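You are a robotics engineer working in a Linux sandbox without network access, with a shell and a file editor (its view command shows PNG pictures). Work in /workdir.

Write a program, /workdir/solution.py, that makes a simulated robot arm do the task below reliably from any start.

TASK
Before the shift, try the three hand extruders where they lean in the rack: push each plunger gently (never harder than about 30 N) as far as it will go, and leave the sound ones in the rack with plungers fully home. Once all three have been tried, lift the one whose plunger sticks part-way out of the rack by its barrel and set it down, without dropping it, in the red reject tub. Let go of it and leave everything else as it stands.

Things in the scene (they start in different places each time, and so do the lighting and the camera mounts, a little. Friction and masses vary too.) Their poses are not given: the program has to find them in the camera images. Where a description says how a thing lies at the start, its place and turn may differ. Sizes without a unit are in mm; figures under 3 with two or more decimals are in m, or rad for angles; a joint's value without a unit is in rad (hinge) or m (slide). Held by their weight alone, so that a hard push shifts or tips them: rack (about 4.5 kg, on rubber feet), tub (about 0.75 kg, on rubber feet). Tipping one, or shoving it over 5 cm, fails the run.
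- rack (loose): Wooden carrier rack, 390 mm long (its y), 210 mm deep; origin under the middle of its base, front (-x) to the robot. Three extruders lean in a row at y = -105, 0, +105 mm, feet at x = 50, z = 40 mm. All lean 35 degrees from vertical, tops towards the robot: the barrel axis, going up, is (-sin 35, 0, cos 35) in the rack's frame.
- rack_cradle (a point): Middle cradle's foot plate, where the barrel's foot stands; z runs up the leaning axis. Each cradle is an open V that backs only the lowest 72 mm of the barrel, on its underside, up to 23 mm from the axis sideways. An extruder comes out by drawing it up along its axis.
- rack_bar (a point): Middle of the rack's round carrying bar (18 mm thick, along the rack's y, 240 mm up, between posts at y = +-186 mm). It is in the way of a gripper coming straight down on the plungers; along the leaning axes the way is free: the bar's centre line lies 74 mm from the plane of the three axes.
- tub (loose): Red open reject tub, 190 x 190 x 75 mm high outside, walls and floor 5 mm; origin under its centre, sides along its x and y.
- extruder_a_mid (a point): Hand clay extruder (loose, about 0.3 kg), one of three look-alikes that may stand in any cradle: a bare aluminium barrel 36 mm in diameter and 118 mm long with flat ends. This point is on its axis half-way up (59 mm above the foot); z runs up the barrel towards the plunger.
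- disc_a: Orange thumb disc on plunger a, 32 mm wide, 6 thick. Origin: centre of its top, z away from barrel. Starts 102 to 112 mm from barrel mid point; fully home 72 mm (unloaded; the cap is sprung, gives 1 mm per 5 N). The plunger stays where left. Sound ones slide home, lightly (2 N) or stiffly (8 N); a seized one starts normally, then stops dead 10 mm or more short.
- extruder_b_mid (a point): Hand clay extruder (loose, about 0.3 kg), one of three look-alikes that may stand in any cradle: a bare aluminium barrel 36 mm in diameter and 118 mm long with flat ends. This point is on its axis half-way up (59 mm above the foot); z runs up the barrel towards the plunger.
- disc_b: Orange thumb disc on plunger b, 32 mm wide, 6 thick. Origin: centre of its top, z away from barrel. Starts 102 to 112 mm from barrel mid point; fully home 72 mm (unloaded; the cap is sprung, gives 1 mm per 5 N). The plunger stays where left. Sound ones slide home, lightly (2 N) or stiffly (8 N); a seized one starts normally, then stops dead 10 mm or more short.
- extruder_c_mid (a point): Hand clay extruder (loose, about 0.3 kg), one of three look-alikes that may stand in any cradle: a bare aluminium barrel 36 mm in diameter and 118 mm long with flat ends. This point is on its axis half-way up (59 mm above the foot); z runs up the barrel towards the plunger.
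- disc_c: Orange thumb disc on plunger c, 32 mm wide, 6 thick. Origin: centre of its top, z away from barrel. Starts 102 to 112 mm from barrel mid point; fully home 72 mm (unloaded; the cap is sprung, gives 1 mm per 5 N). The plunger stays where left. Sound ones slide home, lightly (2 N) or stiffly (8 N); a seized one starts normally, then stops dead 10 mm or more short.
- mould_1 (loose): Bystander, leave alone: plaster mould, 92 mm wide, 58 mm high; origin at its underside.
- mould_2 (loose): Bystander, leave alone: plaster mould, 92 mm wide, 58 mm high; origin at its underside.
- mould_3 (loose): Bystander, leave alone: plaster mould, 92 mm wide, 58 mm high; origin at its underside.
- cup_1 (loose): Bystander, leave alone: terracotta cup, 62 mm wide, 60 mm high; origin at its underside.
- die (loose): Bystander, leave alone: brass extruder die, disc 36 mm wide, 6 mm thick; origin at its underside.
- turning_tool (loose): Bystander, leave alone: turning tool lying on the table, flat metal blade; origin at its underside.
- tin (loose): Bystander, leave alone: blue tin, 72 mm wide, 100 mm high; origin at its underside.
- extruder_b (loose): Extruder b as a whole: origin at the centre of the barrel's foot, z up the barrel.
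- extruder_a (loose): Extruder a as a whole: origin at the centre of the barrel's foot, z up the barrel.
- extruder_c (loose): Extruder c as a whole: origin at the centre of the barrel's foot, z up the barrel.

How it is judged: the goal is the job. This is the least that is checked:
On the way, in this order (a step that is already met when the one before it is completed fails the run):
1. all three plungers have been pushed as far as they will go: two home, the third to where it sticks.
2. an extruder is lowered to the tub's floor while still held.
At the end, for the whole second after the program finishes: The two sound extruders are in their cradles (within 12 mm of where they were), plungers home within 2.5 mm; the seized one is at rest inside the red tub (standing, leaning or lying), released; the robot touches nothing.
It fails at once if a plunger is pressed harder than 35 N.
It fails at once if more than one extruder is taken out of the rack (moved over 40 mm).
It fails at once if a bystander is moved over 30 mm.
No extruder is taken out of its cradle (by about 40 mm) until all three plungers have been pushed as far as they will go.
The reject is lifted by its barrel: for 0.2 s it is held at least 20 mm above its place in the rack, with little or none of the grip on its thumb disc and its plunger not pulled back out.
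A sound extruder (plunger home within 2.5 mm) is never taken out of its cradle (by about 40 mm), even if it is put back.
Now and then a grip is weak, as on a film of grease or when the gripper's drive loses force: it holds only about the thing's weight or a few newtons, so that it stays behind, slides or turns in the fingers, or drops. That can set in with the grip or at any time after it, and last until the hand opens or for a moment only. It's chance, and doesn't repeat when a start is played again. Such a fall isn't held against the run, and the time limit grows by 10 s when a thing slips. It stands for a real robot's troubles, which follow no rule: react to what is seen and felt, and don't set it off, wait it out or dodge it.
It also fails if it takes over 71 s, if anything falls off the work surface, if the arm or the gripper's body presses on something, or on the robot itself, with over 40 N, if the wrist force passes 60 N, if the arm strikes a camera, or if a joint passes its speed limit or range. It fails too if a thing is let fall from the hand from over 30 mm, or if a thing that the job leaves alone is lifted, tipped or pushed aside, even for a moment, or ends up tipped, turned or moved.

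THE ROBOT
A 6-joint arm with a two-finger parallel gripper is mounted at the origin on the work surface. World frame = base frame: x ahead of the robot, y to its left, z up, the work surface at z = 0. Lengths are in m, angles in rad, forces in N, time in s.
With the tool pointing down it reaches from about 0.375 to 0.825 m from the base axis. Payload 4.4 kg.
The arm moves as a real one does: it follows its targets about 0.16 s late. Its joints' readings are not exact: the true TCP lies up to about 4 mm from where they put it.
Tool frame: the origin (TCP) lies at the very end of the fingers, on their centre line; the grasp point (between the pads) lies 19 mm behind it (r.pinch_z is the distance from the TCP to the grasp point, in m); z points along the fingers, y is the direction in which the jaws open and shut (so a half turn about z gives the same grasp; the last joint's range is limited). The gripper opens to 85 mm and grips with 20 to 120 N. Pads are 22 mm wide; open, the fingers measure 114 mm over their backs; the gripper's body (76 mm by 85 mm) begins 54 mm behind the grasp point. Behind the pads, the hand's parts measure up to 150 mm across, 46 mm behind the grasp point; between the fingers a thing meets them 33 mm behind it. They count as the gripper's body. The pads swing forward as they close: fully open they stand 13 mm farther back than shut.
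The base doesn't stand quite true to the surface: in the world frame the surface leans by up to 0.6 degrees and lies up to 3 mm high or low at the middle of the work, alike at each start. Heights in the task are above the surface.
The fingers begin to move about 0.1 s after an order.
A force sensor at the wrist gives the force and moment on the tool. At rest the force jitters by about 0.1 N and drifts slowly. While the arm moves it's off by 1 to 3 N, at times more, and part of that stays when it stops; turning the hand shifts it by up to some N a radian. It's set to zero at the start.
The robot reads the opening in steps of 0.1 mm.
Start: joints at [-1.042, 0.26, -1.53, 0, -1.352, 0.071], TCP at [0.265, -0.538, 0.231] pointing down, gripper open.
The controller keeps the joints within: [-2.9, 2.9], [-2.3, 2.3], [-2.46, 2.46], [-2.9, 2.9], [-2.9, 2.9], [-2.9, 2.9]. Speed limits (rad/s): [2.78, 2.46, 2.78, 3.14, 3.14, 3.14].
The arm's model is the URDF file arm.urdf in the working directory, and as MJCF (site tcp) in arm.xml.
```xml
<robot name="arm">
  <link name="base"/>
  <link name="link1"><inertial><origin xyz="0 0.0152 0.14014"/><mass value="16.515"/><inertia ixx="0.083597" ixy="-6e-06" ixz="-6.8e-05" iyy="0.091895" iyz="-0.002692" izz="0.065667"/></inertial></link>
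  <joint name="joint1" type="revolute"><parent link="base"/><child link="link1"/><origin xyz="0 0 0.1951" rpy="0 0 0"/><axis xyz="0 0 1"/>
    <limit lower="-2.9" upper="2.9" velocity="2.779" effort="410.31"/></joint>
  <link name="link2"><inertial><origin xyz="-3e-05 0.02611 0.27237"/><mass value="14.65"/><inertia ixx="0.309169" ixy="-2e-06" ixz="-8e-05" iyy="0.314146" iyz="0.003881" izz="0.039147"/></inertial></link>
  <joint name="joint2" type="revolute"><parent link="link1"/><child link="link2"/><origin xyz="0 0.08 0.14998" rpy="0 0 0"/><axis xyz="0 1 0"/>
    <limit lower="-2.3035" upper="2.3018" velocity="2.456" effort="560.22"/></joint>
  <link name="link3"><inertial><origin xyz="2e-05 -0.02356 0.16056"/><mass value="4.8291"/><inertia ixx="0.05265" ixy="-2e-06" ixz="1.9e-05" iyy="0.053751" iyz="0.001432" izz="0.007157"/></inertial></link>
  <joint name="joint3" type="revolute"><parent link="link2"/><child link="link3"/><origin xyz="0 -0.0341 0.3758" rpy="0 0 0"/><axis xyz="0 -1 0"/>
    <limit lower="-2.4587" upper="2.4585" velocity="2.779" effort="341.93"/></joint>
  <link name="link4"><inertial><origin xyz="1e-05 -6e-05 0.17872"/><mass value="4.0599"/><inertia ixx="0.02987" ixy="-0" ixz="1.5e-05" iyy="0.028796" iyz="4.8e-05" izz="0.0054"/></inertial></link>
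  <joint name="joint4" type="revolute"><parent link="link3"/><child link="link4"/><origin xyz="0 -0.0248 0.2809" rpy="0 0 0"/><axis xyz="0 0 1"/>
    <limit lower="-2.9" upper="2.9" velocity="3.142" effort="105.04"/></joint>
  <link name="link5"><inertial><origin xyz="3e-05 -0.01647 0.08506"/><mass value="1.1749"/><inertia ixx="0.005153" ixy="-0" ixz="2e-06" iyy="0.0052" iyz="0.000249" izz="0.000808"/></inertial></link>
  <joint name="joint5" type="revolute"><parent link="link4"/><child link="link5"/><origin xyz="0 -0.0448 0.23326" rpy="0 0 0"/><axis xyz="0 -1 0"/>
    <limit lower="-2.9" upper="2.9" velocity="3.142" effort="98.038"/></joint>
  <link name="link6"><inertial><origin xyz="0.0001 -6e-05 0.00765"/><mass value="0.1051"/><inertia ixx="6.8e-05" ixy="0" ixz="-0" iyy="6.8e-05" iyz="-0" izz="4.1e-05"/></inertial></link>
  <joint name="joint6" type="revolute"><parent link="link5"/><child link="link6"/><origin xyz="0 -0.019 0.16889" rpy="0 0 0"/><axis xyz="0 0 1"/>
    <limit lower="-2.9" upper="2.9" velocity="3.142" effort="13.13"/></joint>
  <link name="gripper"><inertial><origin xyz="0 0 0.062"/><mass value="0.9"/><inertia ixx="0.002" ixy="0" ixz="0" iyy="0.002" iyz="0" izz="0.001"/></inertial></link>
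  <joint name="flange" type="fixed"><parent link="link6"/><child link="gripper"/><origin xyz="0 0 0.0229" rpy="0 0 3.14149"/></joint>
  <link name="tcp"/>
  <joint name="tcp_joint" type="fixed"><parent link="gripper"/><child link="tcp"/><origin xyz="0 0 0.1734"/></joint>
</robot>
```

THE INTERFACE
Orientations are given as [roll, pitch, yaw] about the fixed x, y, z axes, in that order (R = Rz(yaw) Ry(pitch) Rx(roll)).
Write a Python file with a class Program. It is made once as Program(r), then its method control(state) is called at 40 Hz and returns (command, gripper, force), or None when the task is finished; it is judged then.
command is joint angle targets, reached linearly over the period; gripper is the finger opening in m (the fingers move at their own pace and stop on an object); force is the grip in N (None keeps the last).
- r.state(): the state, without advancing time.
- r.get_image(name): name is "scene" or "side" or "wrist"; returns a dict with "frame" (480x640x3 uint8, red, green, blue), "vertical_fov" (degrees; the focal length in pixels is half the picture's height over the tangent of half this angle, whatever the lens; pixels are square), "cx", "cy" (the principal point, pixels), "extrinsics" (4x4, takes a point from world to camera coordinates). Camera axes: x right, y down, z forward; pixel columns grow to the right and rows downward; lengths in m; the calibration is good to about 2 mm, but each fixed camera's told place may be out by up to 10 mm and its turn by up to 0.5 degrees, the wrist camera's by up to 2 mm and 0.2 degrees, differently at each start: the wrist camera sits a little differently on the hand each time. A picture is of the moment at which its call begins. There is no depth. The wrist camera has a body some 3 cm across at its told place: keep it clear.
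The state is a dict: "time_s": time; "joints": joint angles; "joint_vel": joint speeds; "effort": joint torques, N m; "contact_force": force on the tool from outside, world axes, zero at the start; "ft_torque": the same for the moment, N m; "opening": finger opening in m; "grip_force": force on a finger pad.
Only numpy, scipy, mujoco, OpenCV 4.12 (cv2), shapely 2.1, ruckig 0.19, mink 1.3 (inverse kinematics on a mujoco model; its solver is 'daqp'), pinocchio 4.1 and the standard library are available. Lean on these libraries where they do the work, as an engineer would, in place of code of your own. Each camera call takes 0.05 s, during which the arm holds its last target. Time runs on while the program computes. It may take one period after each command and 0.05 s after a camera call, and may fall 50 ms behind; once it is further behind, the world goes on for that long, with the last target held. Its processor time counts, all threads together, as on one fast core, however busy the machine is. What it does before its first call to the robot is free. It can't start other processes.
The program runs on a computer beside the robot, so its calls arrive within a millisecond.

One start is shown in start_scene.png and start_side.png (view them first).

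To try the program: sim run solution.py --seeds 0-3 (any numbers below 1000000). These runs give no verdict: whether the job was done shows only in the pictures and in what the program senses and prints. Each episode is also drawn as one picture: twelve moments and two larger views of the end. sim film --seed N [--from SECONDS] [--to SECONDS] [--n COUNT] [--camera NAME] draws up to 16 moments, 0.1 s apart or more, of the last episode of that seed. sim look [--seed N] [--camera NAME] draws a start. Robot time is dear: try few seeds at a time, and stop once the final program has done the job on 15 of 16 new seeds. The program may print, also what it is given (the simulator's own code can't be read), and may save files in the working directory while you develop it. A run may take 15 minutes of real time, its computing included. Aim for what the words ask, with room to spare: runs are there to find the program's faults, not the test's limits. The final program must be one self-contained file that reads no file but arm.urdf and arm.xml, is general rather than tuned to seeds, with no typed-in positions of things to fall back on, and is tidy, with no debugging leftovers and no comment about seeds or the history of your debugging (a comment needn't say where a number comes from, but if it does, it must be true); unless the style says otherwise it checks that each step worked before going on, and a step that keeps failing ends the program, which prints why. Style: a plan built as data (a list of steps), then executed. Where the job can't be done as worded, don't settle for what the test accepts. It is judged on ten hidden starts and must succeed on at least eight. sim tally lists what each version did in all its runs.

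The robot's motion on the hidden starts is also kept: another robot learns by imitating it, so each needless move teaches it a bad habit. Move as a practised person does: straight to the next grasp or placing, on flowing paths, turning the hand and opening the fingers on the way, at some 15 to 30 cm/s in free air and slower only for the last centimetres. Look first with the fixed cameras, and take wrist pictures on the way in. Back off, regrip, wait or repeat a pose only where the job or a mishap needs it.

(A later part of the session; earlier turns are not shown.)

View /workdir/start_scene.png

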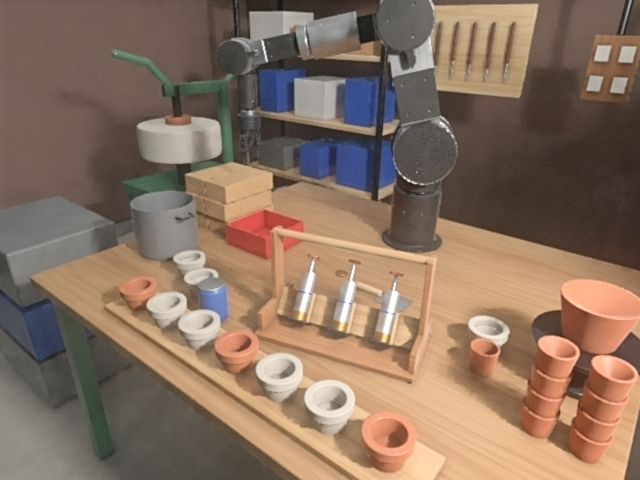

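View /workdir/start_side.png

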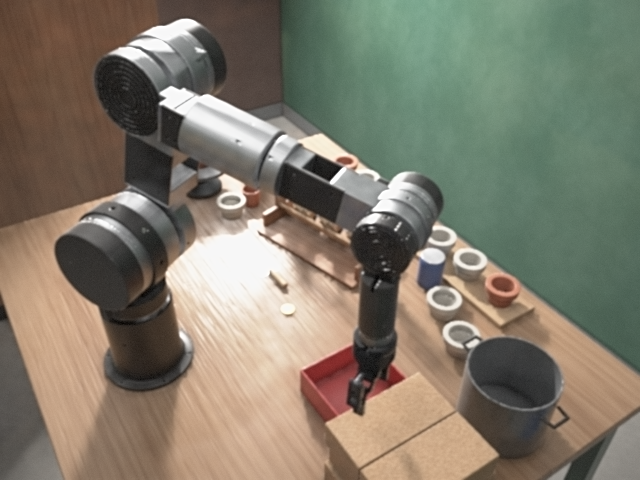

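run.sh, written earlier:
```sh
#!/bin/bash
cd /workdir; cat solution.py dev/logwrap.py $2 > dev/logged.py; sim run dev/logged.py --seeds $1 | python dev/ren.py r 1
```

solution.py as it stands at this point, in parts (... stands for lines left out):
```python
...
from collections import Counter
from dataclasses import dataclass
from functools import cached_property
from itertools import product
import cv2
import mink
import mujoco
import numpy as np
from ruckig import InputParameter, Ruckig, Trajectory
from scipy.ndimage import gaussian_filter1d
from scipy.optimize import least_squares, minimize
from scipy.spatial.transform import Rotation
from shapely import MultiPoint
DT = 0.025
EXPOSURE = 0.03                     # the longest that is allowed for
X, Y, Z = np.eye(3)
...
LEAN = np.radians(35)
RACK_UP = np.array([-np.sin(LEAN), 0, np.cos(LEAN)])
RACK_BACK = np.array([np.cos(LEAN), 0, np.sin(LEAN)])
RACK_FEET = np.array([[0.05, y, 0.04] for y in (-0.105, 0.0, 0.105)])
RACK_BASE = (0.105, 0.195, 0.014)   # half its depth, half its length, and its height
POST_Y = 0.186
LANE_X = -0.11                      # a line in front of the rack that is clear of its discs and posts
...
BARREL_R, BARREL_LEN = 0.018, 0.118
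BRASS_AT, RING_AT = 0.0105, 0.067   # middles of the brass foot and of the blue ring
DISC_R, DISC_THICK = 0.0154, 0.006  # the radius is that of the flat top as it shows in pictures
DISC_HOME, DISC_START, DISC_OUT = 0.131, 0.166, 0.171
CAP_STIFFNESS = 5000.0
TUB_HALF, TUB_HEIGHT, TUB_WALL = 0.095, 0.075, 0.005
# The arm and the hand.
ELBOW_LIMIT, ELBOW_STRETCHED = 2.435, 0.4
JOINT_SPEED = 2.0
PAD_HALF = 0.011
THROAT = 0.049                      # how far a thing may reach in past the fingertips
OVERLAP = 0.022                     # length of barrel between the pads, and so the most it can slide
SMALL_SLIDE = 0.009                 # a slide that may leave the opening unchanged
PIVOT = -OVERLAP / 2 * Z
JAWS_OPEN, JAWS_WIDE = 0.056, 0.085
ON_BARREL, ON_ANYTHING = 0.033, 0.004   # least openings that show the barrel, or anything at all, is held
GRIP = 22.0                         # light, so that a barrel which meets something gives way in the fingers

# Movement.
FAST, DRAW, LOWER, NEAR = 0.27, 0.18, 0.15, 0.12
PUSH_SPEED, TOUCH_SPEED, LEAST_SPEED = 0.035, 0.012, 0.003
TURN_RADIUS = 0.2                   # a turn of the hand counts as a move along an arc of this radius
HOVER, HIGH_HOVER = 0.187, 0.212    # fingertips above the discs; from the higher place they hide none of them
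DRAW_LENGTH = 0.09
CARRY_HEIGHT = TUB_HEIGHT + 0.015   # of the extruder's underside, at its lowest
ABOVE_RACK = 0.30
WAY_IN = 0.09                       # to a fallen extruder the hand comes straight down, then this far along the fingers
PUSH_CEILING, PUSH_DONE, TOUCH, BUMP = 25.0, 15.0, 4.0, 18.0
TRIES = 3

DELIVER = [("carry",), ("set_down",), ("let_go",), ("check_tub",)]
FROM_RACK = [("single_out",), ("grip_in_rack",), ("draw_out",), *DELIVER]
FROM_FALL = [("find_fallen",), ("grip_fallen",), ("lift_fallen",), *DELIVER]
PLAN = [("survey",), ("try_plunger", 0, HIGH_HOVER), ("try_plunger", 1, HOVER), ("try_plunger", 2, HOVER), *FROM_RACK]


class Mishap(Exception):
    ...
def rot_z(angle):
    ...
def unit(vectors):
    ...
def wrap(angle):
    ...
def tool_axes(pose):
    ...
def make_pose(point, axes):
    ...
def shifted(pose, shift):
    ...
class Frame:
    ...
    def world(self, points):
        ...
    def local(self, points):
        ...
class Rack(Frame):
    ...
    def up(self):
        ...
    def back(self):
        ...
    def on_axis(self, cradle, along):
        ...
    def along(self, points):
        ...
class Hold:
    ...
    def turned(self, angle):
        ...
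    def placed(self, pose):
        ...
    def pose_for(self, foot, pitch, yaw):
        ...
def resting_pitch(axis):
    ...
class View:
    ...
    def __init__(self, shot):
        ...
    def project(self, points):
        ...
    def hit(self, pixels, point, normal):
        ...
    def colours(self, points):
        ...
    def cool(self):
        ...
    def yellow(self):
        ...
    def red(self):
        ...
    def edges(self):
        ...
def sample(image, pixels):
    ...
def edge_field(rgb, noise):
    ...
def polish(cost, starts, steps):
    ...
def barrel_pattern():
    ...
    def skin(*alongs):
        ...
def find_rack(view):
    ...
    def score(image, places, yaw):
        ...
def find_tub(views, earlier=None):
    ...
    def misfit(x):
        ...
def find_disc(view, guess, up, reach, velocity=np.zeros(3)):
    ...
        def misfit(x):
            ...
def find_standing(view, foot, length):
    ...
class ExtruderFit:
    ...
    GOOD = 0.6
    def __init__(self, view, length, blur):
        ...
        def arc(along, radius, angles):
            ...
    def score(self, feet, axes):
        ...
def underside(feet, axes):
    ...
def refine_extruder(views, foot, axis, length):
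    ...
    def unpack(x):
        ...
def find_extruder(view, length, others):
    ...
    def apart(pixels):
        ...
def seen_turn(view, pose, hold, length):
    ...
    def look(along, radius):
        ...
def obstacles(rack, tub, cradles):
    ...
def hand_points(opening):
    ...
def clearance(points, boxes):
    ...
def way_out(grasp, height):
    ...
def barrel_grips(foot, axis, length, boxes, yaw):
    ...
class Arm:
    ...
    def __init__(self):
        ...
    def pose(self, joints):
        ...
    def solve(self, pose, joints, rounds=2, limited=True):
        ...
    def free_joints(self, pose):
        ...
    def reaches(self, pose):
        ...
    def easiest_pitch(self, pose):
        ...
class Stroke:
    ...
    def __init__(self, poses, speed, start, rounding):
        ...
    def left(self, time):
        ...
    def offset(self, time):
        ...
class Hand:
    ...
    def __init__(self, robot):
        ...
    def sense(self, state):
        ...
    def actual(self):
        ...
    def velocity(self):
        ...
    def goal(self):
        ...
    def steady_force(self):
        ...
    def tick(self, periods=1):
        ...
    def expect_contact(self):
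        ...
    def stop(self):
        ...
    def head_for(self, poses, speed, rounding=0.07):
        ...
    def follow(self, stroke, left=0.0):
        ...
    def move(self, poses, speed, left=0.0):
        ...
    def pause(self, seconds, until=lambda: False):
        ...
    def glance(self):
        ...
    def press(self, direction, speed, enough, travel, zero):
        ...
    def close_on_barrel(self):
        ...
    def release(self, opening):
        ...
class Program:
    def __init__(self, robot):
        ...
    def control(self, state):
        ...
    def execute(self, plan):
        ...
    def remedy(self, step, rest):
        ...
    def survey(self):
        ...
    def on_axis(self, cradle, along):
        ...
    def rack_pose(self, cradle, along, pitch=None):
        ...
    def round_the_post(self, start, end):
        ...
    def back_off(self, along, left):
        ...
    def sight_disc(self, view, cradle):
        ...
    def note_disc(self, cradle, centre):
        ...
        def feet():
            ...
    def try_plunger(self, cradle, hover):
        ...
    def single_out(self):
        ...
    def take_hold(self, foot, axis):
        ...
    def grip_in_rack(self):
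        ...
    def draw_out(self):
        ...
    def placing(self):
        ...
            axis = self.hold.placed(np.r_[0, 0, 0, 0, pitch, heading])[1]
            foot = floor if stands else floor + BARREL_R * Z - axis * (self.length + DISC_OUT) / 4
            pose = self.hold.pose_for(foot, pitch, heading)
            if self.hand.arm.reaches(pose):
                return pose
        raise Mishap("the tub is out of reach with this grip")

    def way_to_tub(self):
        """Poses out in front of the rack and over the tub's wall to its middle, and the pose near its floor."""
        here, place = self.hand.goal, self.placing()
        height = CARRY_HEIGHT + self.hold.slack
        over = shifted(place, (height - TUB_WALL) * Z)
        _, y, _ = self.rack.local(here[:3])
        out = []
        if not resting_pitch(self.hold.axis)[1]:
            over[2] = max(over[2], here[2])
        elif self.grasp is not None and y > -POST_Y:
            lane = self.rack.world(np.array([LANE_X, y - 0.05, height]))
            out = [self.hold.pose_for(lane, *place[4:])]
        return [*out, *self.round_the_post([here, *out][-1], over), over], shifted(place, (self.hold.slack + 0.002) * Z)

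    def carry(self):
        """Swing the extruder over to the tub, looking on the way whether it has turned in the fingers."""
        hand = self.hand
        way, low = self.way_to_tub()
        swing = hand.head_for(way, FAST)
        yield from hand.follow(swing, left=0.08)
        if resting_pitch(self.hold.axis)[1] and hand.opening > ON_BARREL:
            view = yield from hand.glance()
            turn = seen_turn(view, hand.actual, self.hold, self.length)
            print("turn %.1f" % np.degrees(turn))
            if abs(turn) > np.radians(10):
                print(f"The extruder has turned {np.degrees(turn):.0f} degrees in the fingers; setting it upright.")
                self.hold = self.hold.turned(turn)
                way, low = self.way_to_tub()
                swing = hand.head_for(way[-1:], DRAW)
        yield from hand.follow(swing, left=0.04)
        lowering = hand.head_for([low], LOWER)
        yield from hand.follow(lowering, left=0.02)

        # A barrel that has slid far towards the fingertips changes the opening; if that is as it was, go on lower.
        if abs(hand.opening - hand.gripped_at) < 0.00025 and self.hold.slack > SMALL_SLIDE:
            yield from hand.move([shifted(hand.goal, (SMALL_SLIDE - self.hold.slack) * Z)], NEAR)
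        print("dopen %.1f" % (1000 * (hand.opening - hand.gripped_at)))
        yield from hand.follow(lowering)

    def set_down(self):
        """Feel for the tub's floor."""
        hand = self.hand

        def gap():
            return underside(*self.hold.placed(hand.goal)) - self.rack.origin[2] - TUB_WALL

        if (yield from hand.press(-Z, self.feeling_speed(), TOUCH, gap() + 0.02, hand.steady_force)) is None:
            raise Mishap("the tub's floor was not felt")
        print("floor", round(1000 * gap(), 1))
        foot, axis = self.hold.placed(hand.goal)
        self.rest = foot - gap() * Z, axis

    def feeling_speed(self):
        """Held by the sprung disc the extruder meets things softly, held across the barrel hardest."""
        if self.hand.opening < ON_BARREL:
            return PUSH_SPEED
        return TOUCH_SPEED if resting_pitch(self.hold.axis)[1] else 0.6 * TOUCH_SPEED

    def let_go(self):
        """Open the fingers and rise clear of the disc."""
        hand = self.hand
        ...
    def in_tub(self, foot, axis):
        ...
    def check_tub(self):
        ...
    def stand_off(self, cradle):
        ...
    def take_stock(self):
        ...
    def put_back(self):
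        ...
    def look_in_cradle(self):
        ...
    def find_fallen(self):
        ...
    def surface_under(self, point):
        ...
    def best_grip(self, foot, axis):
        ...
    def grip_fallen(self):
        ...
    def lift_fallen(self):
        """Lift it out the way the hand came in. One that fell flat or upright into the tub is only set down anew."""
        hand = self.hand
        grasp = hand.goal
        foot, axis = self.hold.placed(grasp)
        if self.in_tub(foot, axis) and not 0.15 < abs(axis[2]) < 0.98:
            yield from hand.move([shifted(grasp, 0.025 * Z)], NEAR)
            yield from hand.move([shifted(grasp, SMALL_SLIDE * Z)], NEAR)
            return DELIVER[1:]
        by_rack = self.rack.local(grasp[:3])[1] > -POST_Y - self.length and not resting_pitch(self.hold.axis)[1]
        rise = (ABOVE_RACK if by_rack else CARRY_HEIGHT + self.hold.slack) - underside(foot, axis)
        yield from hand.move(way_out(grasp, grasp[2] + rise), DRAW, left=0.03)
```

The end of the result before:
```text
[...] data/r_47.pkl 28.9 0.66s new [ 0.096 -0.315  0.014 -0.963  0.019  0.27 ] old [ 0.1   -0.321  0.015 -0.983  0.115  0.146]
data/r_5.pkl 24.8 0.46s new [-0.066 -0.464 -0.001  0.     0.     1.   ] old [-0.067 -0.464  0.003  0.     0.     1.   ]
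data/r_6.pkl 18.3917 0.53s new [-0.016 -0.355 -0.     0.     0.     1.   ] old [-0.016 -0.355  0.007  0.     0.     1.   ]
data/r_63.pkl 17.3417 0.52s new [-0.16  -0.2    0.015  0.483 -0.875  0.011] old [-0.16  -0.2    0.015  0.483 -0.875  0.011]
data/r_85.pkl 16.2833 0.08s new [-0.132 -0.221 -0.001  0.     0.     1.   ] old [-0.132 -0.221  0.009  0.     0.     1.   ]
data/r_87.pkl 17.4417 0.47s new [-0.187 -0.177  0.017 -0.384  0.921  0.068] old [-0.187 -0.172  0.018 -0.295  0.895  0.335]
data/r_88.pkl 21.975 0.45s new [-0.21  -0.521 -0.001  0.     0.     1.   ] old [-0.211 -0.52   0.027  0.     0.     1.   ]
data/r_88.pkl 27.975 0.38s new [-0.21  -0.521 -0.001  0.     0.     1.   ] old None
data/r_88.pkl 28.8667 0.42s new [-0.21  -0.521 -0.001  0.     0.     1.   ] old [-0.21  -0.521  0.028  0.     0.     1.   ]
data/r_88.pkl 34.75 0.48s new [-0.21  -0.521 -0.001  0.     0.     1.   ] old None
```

```bash
cd /workdir && dev/run.sh 80,83,84,85,86,88 dev/mix.py
```

```text
seed 80: ran (26.04 s, 0.12 s of it while the program computed)
  peaks (forces smoothed over 0.04 s; joint_speed as a share of its limit): {'wrist_N': 28.27, 'joint_speed': 0.43}
  printed:
    The plungers stop [-0.2 12.5  0.2] mm short of home.
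    regrasp look [0.4 0.1 0.7] [0.1 0.1] 0.16
    mode behind
    14.5 s, carry: the extruder slipped from the fingers
    The plungers stop [-0.3 12.   0.3] mm short of home.
    regrasp look [-0.4 -0.5  1.8] [-1.3 -0.5] 0.08
    turn 0.3
    dopen -0.1
    floor -2.9
    Done: the extruder from cradle 2 is in the tub.
seed 83: stopped at 17.35 s: the force at the wrist passed 60 N (17.35 s, 0.15 s of it while the program computed)
  peaks (forces smoothed over 0.04 s; joint_speed as a share of its limit): {'wrist_N': 66.53, 'joint_speed': 0.41}
  printed:
    The plungers stop [-0.1  0.1 11.2] mm short of home.
    regrasp look [-1.2  1.   1.8] [-2.1  0.9] 0.08
    mode late
    turn 0.0
    dopen 4.8
    17.3 s, carry: the extruder slipped from the fingers
seed 84: stopped at 16.63 s: the force at the wrist passed 60 N (16.63 s, 0.15 s of it while the program computed)
  peaks (forces smoothed over 0.04 s; joint_speed as a share of its limit): {'wrist_N': 67.95, 'joint_speed': 0.45}
  printed:
    The plungers stop [12.2  0.3 -0.3] mm short of home.
    regrasp look [-0.5 -0.1 -0.7] [-0.2 -0.1] 0.11
    mode late
    turn 0.0
    dopen 4.7
    16.6 s, carry: the extruder slipped from the fingers
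seed 85: ran (25.83 s, 0.91 s of it while the program computed)
  peaks (forces smoothed over 0.04 s; joint_speed as a share of its limit): {'wrist_N': 26.34, 'joint_speed': 0.43}
  printed:
    The plungers stop [ 0.7 11.3 -0.7] mm short of home.
    regrasp look [-1.9 -0.1  0.1] [-2.  -0.1] 0.1
    mode creep
    14.7 s, carry: the extruder slipped from the fingers
    fallen (array([ 0.37670727, -0.12786027,  0.        ]), array([0., 0., 1.]))
    grasp [ 0.37742132 -0.12277426  0.10135998  0.          0.         -0.31405081] 0.056
    turn 6.3
    dopen 0.0
    floor -0.6
    Done: the extruder from cradle 2 is in the tub.
seed 86: ran (24.7 s, 0.1 s of it while the program computed)
  peaks (forces smoothed over 0.04 s; joint_speed as a share of its limit): {'wrist_N': 22.83, 'joint_speed': 0.41}
  printed:
    The plungers stop [-0.3 11.9  0.3] mm short of home.
    regrasp look [-0.1  0.7  2.1] [-1.1  0.7] 0.12
    mode behind
    13.7 s, carry: the extruder slipped from the fingers
    The plungers stop [-0.3 12.1  0.3] mm short of home.
    regrasp look [ 0.9 -0.3  1.8] [ 0.1 -0.4] 0.09
    turn 0.0
    dopen 0.0
    floor -1.3
    Done: the extruder from cradle 2 is in the tub.
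seed 88: ran (23.64 s, 0.52 s of it while the program computed)
  peaks (forces smoothed over 0.04 s; joint_speed as a share of its limit): {'wrist_N': 21.73, 'joint_speed': 0.43}
  printed:
    The plungers stop [-0.6 11.9  0.6] mm short of home.
    regrasp look [1.1 0.9 3.3] [-0.4  0.8] 0.13
    mode creep
    15.9 s, carry: the extruder slipped from the fingers
    dopen -4.9
    floor 44.0
    20.2 s, check_tub: the extruder is not seen where it was set down
    fallen (array([ 0.55255278, -0.36165069,  0.        ]), array([0., 0., 1.]))
    Done: the extruder from cradle 2 is in the tub.
seed 80 drawn, picture: /workdir/pics/film_99_80.png
seed 83 drawn, picture: /workdir/pics/film_99_83.png
seed 84 drawn, picture: /workdir/pics/film_99_84.png
seed 85 drawn, picture: /workdir/pics/film_99_85.png
seed 86 drawn, picture: /workdir/pics/film_99_86.png
seed 88 drawn, picture: /workdir/pics/film_99_88.png
6 run
```

```bash
cd /workdir && sim film --seed 84 --from 15.7 --to 16.63 --n 10 --camera side; sim film --seed 88 --from 15.6 --to 23.5 --n 16 --camera side
```

```text
picture: /workdir/pics/part_3_84.png
picture: /workdir/pics/part_4_88.png
```

View /workdir/pics/part_3_84.png

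View /workdir/pics/part_4_88.png

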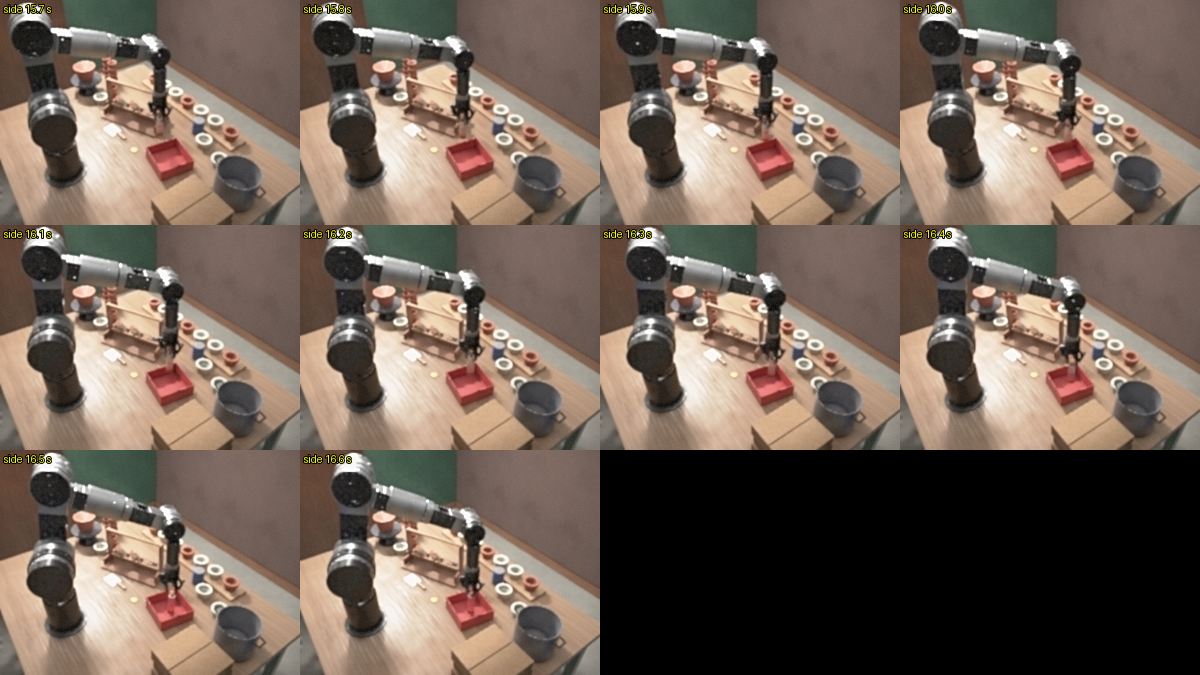

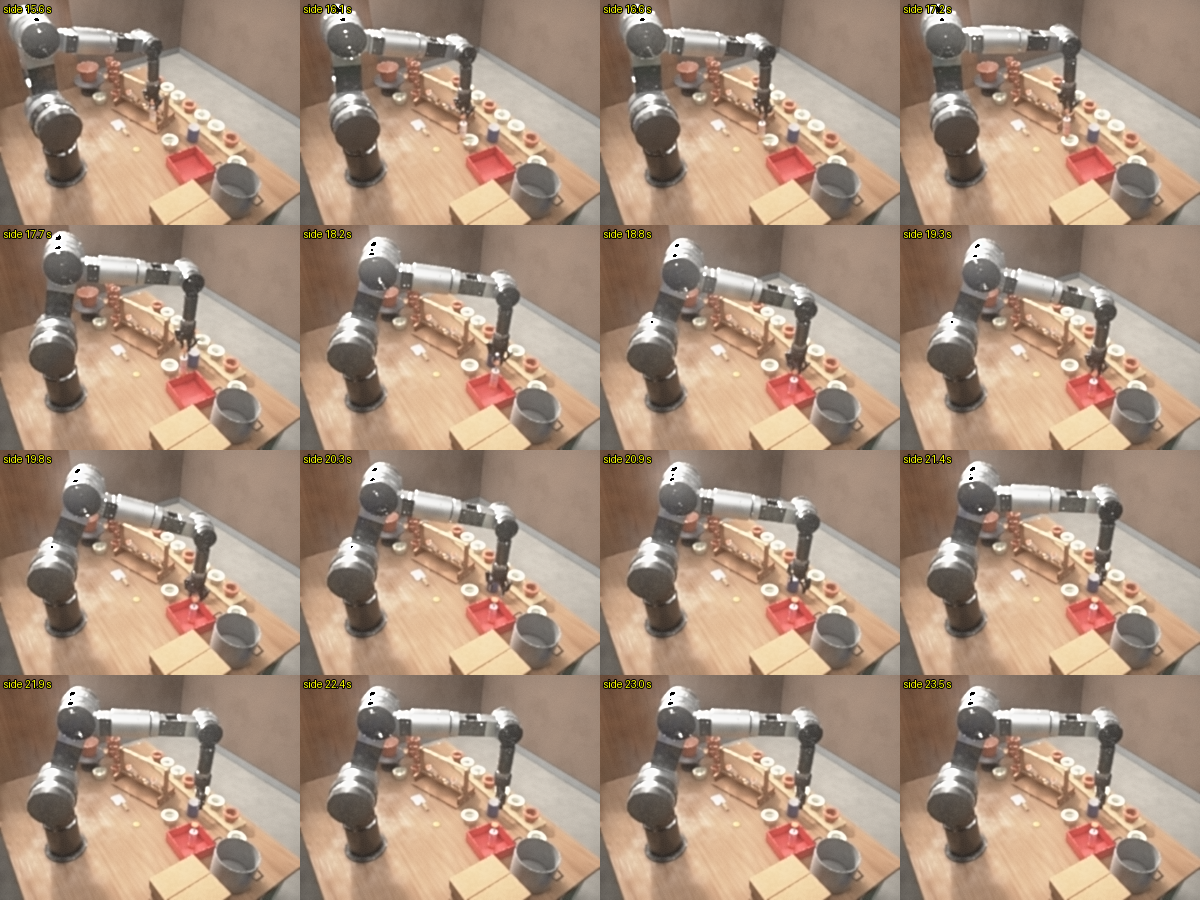

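```bash
cd /workdir && python - <<'E'
import pickle,numpy as np
for s in [41,42,43,44,45,46,48,49,50,51,80,85,86,88]:
    L=pickle.load(open(f'data/r_{s}.pkl','rb'))['log']
    idx=[i for i,l in enumerate(L) if l[2]=='carry'][-60:]
    g=np.array([L[i][0]['grip_force'] for i in idx]);o=np.array([L[i][0]['opening'] for i in idx])
    print(s,g.min().round(1),g.max().round(1),o.min(),o.max())
E
```

```text
41 22.8 22.8 0.035088 0.035088
42 23.5 23.5 0.035088 0.035088
43 22.8 22.9 0.035088 0.035088
44 22.7 22.7 0.03519 0.03519
45 23.2 23.2 0.03519 0.03519
46 22.7 22.8 0.035088 0.035088
48 22.8 22.8 0.03519 0.03519
49 24.7 24.8 0.035088 0.035088
50 23.4 23.5 0.035088 0.035088
51 24.1 24.2 0.03519 0.03519
80 23.9 23.9 0.035088 0.035088
85 0.0 23.3 0.034068 0.036414
86 23.6 23.6 0.03519 0.03519
88 23.3 23.4 0.030294 0.030294
```

```bash
cd /workdir && python - <<'E'
s=open('solution.py').read()
def rep(a,b):
    global s
    assert s.count(a)==1,(s.count(a),a)
    s=s.replace(a,b)
rep('DELIVER = [("carry",), ("set_down",),','DELIVER = [("carry",), ("lower",), ("set_down",),')
a=s.index("    def way_to_tub(self):");b=s.index("    def feeling_speed(self):")
s=s[:a]+'''    def way_to_tub(self):
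        """Poses out in front of the rack and over the tub's wall to its middle."""
        here, place = self.hand.goal, self.placing()
        height = CARRY_HEIGHT + self.hold.slack
        over = shifted(place, (height - TUB_WALL) * Z)
        _, y, _ = self.rack.local(here[:3])
        out = []
        if not resting_pitch(self.hold.axis)[1]:
            over[2] = max(over[2], here[2])
        elif self.grasp is not None and y > -POST_Y:
            lane = self.rack.world(np.array([LANE_X, y - 0.05, height]))
            out = [self.hold.pose_for(lane, *place[4:])]
        return [*out, *self.round_the_post([here, *out][-1], over), over]

    def carry(self):
        """Swing the extruder over to the tub, looking on the way whether it has turned in the fingers."""
        hand = self.hand
        swing = hand.head_for(self.way_to_tub(), FAST)
        yield from hand.follow(swing, left=0.08)
        if resting_pitch(self.hold.axis)[1] and hand.opening > ON_BARREL:
            view = yield from hand.glance()
            turn = seen_turn(view, hand.actual, self.hold, self.length)
            print("turn %.1f" % np.degrees(turn))
            if abs(turn) > np.radians(10):
                print(f"The extruder has turned {np.degrees(turn):.0f} degrees in the fingers; setting it upright.")
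                self.hold = self.hold.turned(turn)
                yield from hand.move(self.way_to_tub()[-1:], DRAW)
        yield from hand.follow(swing, left=0.04)

    def above_floor(self):
        return underside(*self.hold.placed(self.hand.goal)) - self.rack.origin[2] - TUB_WALL

    def lower(self):
        """Go down briskly to near the tub's floor, but only for as long as the grip stays firm and unchanged."""
        hand = self.hand
        over, opening = hand.goal, hand.opening
        slack = self.hold.slack if abs(opening - hand.gripped_at) > SAME_OPENING else SMALL_SLIDE
        descent = hand.head_for([shifted(over, min(slack + 0.002 - self.above_floor(), 0.0) * Z)], LOWER)
        while descent in hand.strokes:
            if abs(hand.opening - opening) > SAME_OPENING or hand.state["grip_force"] < 0.7 * GRIP:
                print("The grip is giving; feeling for the tub's floor from here.")
                hand.stop()
                yield from hand.move([shifted(over, (hand.goal[2] - over[2]) * Z)], NEAR)
                yield from hand.pause(0.2)
            yield from hand.tick()

    def set_down(self):
        """Feel for the tub's floor."""
        hand = self.hand
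        if (yield from hand.press(-Z, self.feeling_speed(), TOUCH, self.above_floor() + 0.02, hand.steady_force)) is None:
            raise Mishap("the tub's floor was not felt")
        print("floor", round(1000 * self.above_floor(), 1))
        foot, axis = self.hold.placed(hand.goal)
        self.rest = foot - self.above_floor() * Z, axis

'''+s[b:]
rep("PIVOT = -OVERLAP / 2 * Z\n","SAME_OPENING = 0.00025              # a longer slide towards the fingertips changes it by more than this\nPIVOT = -OVERLAP / 2 * Z\n")
rep('''            yield from hand.move([shifted(grasp, SMALL_SLIDE * Z)], NEAR)
''','')
open('solution.py','w').write(s)
E
dev/run.sh 83,84,87 dev/mix.py
```

```text
seed 83: ran (20.94 s, 0.09 s of it while the program computed)
  peaks (forces smoothed over 0.04 s; joint_speed as a share of its limit): {'wrist_N': 23.12, 'joint_speed': 0.41}
  printed:
    The plungers stop [-0.1  0.1 11.1] mm short of home.
    regrasp look [-1.2  1.   1.6] [-2.   0.9] 0.08
    mode late
    turn 0.7
    floor -1.8
    Done: the extruder from cradle 3 is in the tub.
seed 84: ran (20.24 s, 0.14 s of it while the program computed)
  peaks (forces smoothed over 0.04 s; joint_speed as a share of its limit): {'wrist_N': 21.49, 'joint_speed': 0.45}
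  printed:
    The plungers stop [12.2  0.2 -0.2] mm short of home.
    regrasp look [-0.8 -0.1 -1.4] [-0.1 -0.1] 0.11
    mode late
    turn 0.0
    floor -0.6
    Done: the extruder from cradle 1 is in the tub.
seed 87: ran (27.61 s, 1.31 s of it while the program computed)
  peaks (forces smoothed over 0.04 s; joint_speed as a share of its limit): {'wrist_N': 31.58, 'joint_speed': 0.4}
  printed:
    The plungers stop [ 0.8 11.6 -0.8] mm short of home.
    regrasp look [-0.6 -0.7 -1.2] [ 0.3 -0.7] 0.11
    mode creep
    15.7 s, carry: the extruder slipped from the fingers
    fallen (array([ 0.36498959, -0.08882797,  0.        ]), array([0., 0., 1.]))
    grasp [ 0.37260903 -0.06909576  0.09765554  0.          0.         -0.13534722] 0.056
    turn 8.8
    floor -0.9
    Done: the extruder from cradle 2 is in the tub.
seed 83 drawn, picture: /workdir/pics/film_102_83.png
seed 84 drawn, picture: /workdir/pics/film_102_84.png
seed 87 drawn, picture: /workdir/pics/film_102_87.png
3 run
```

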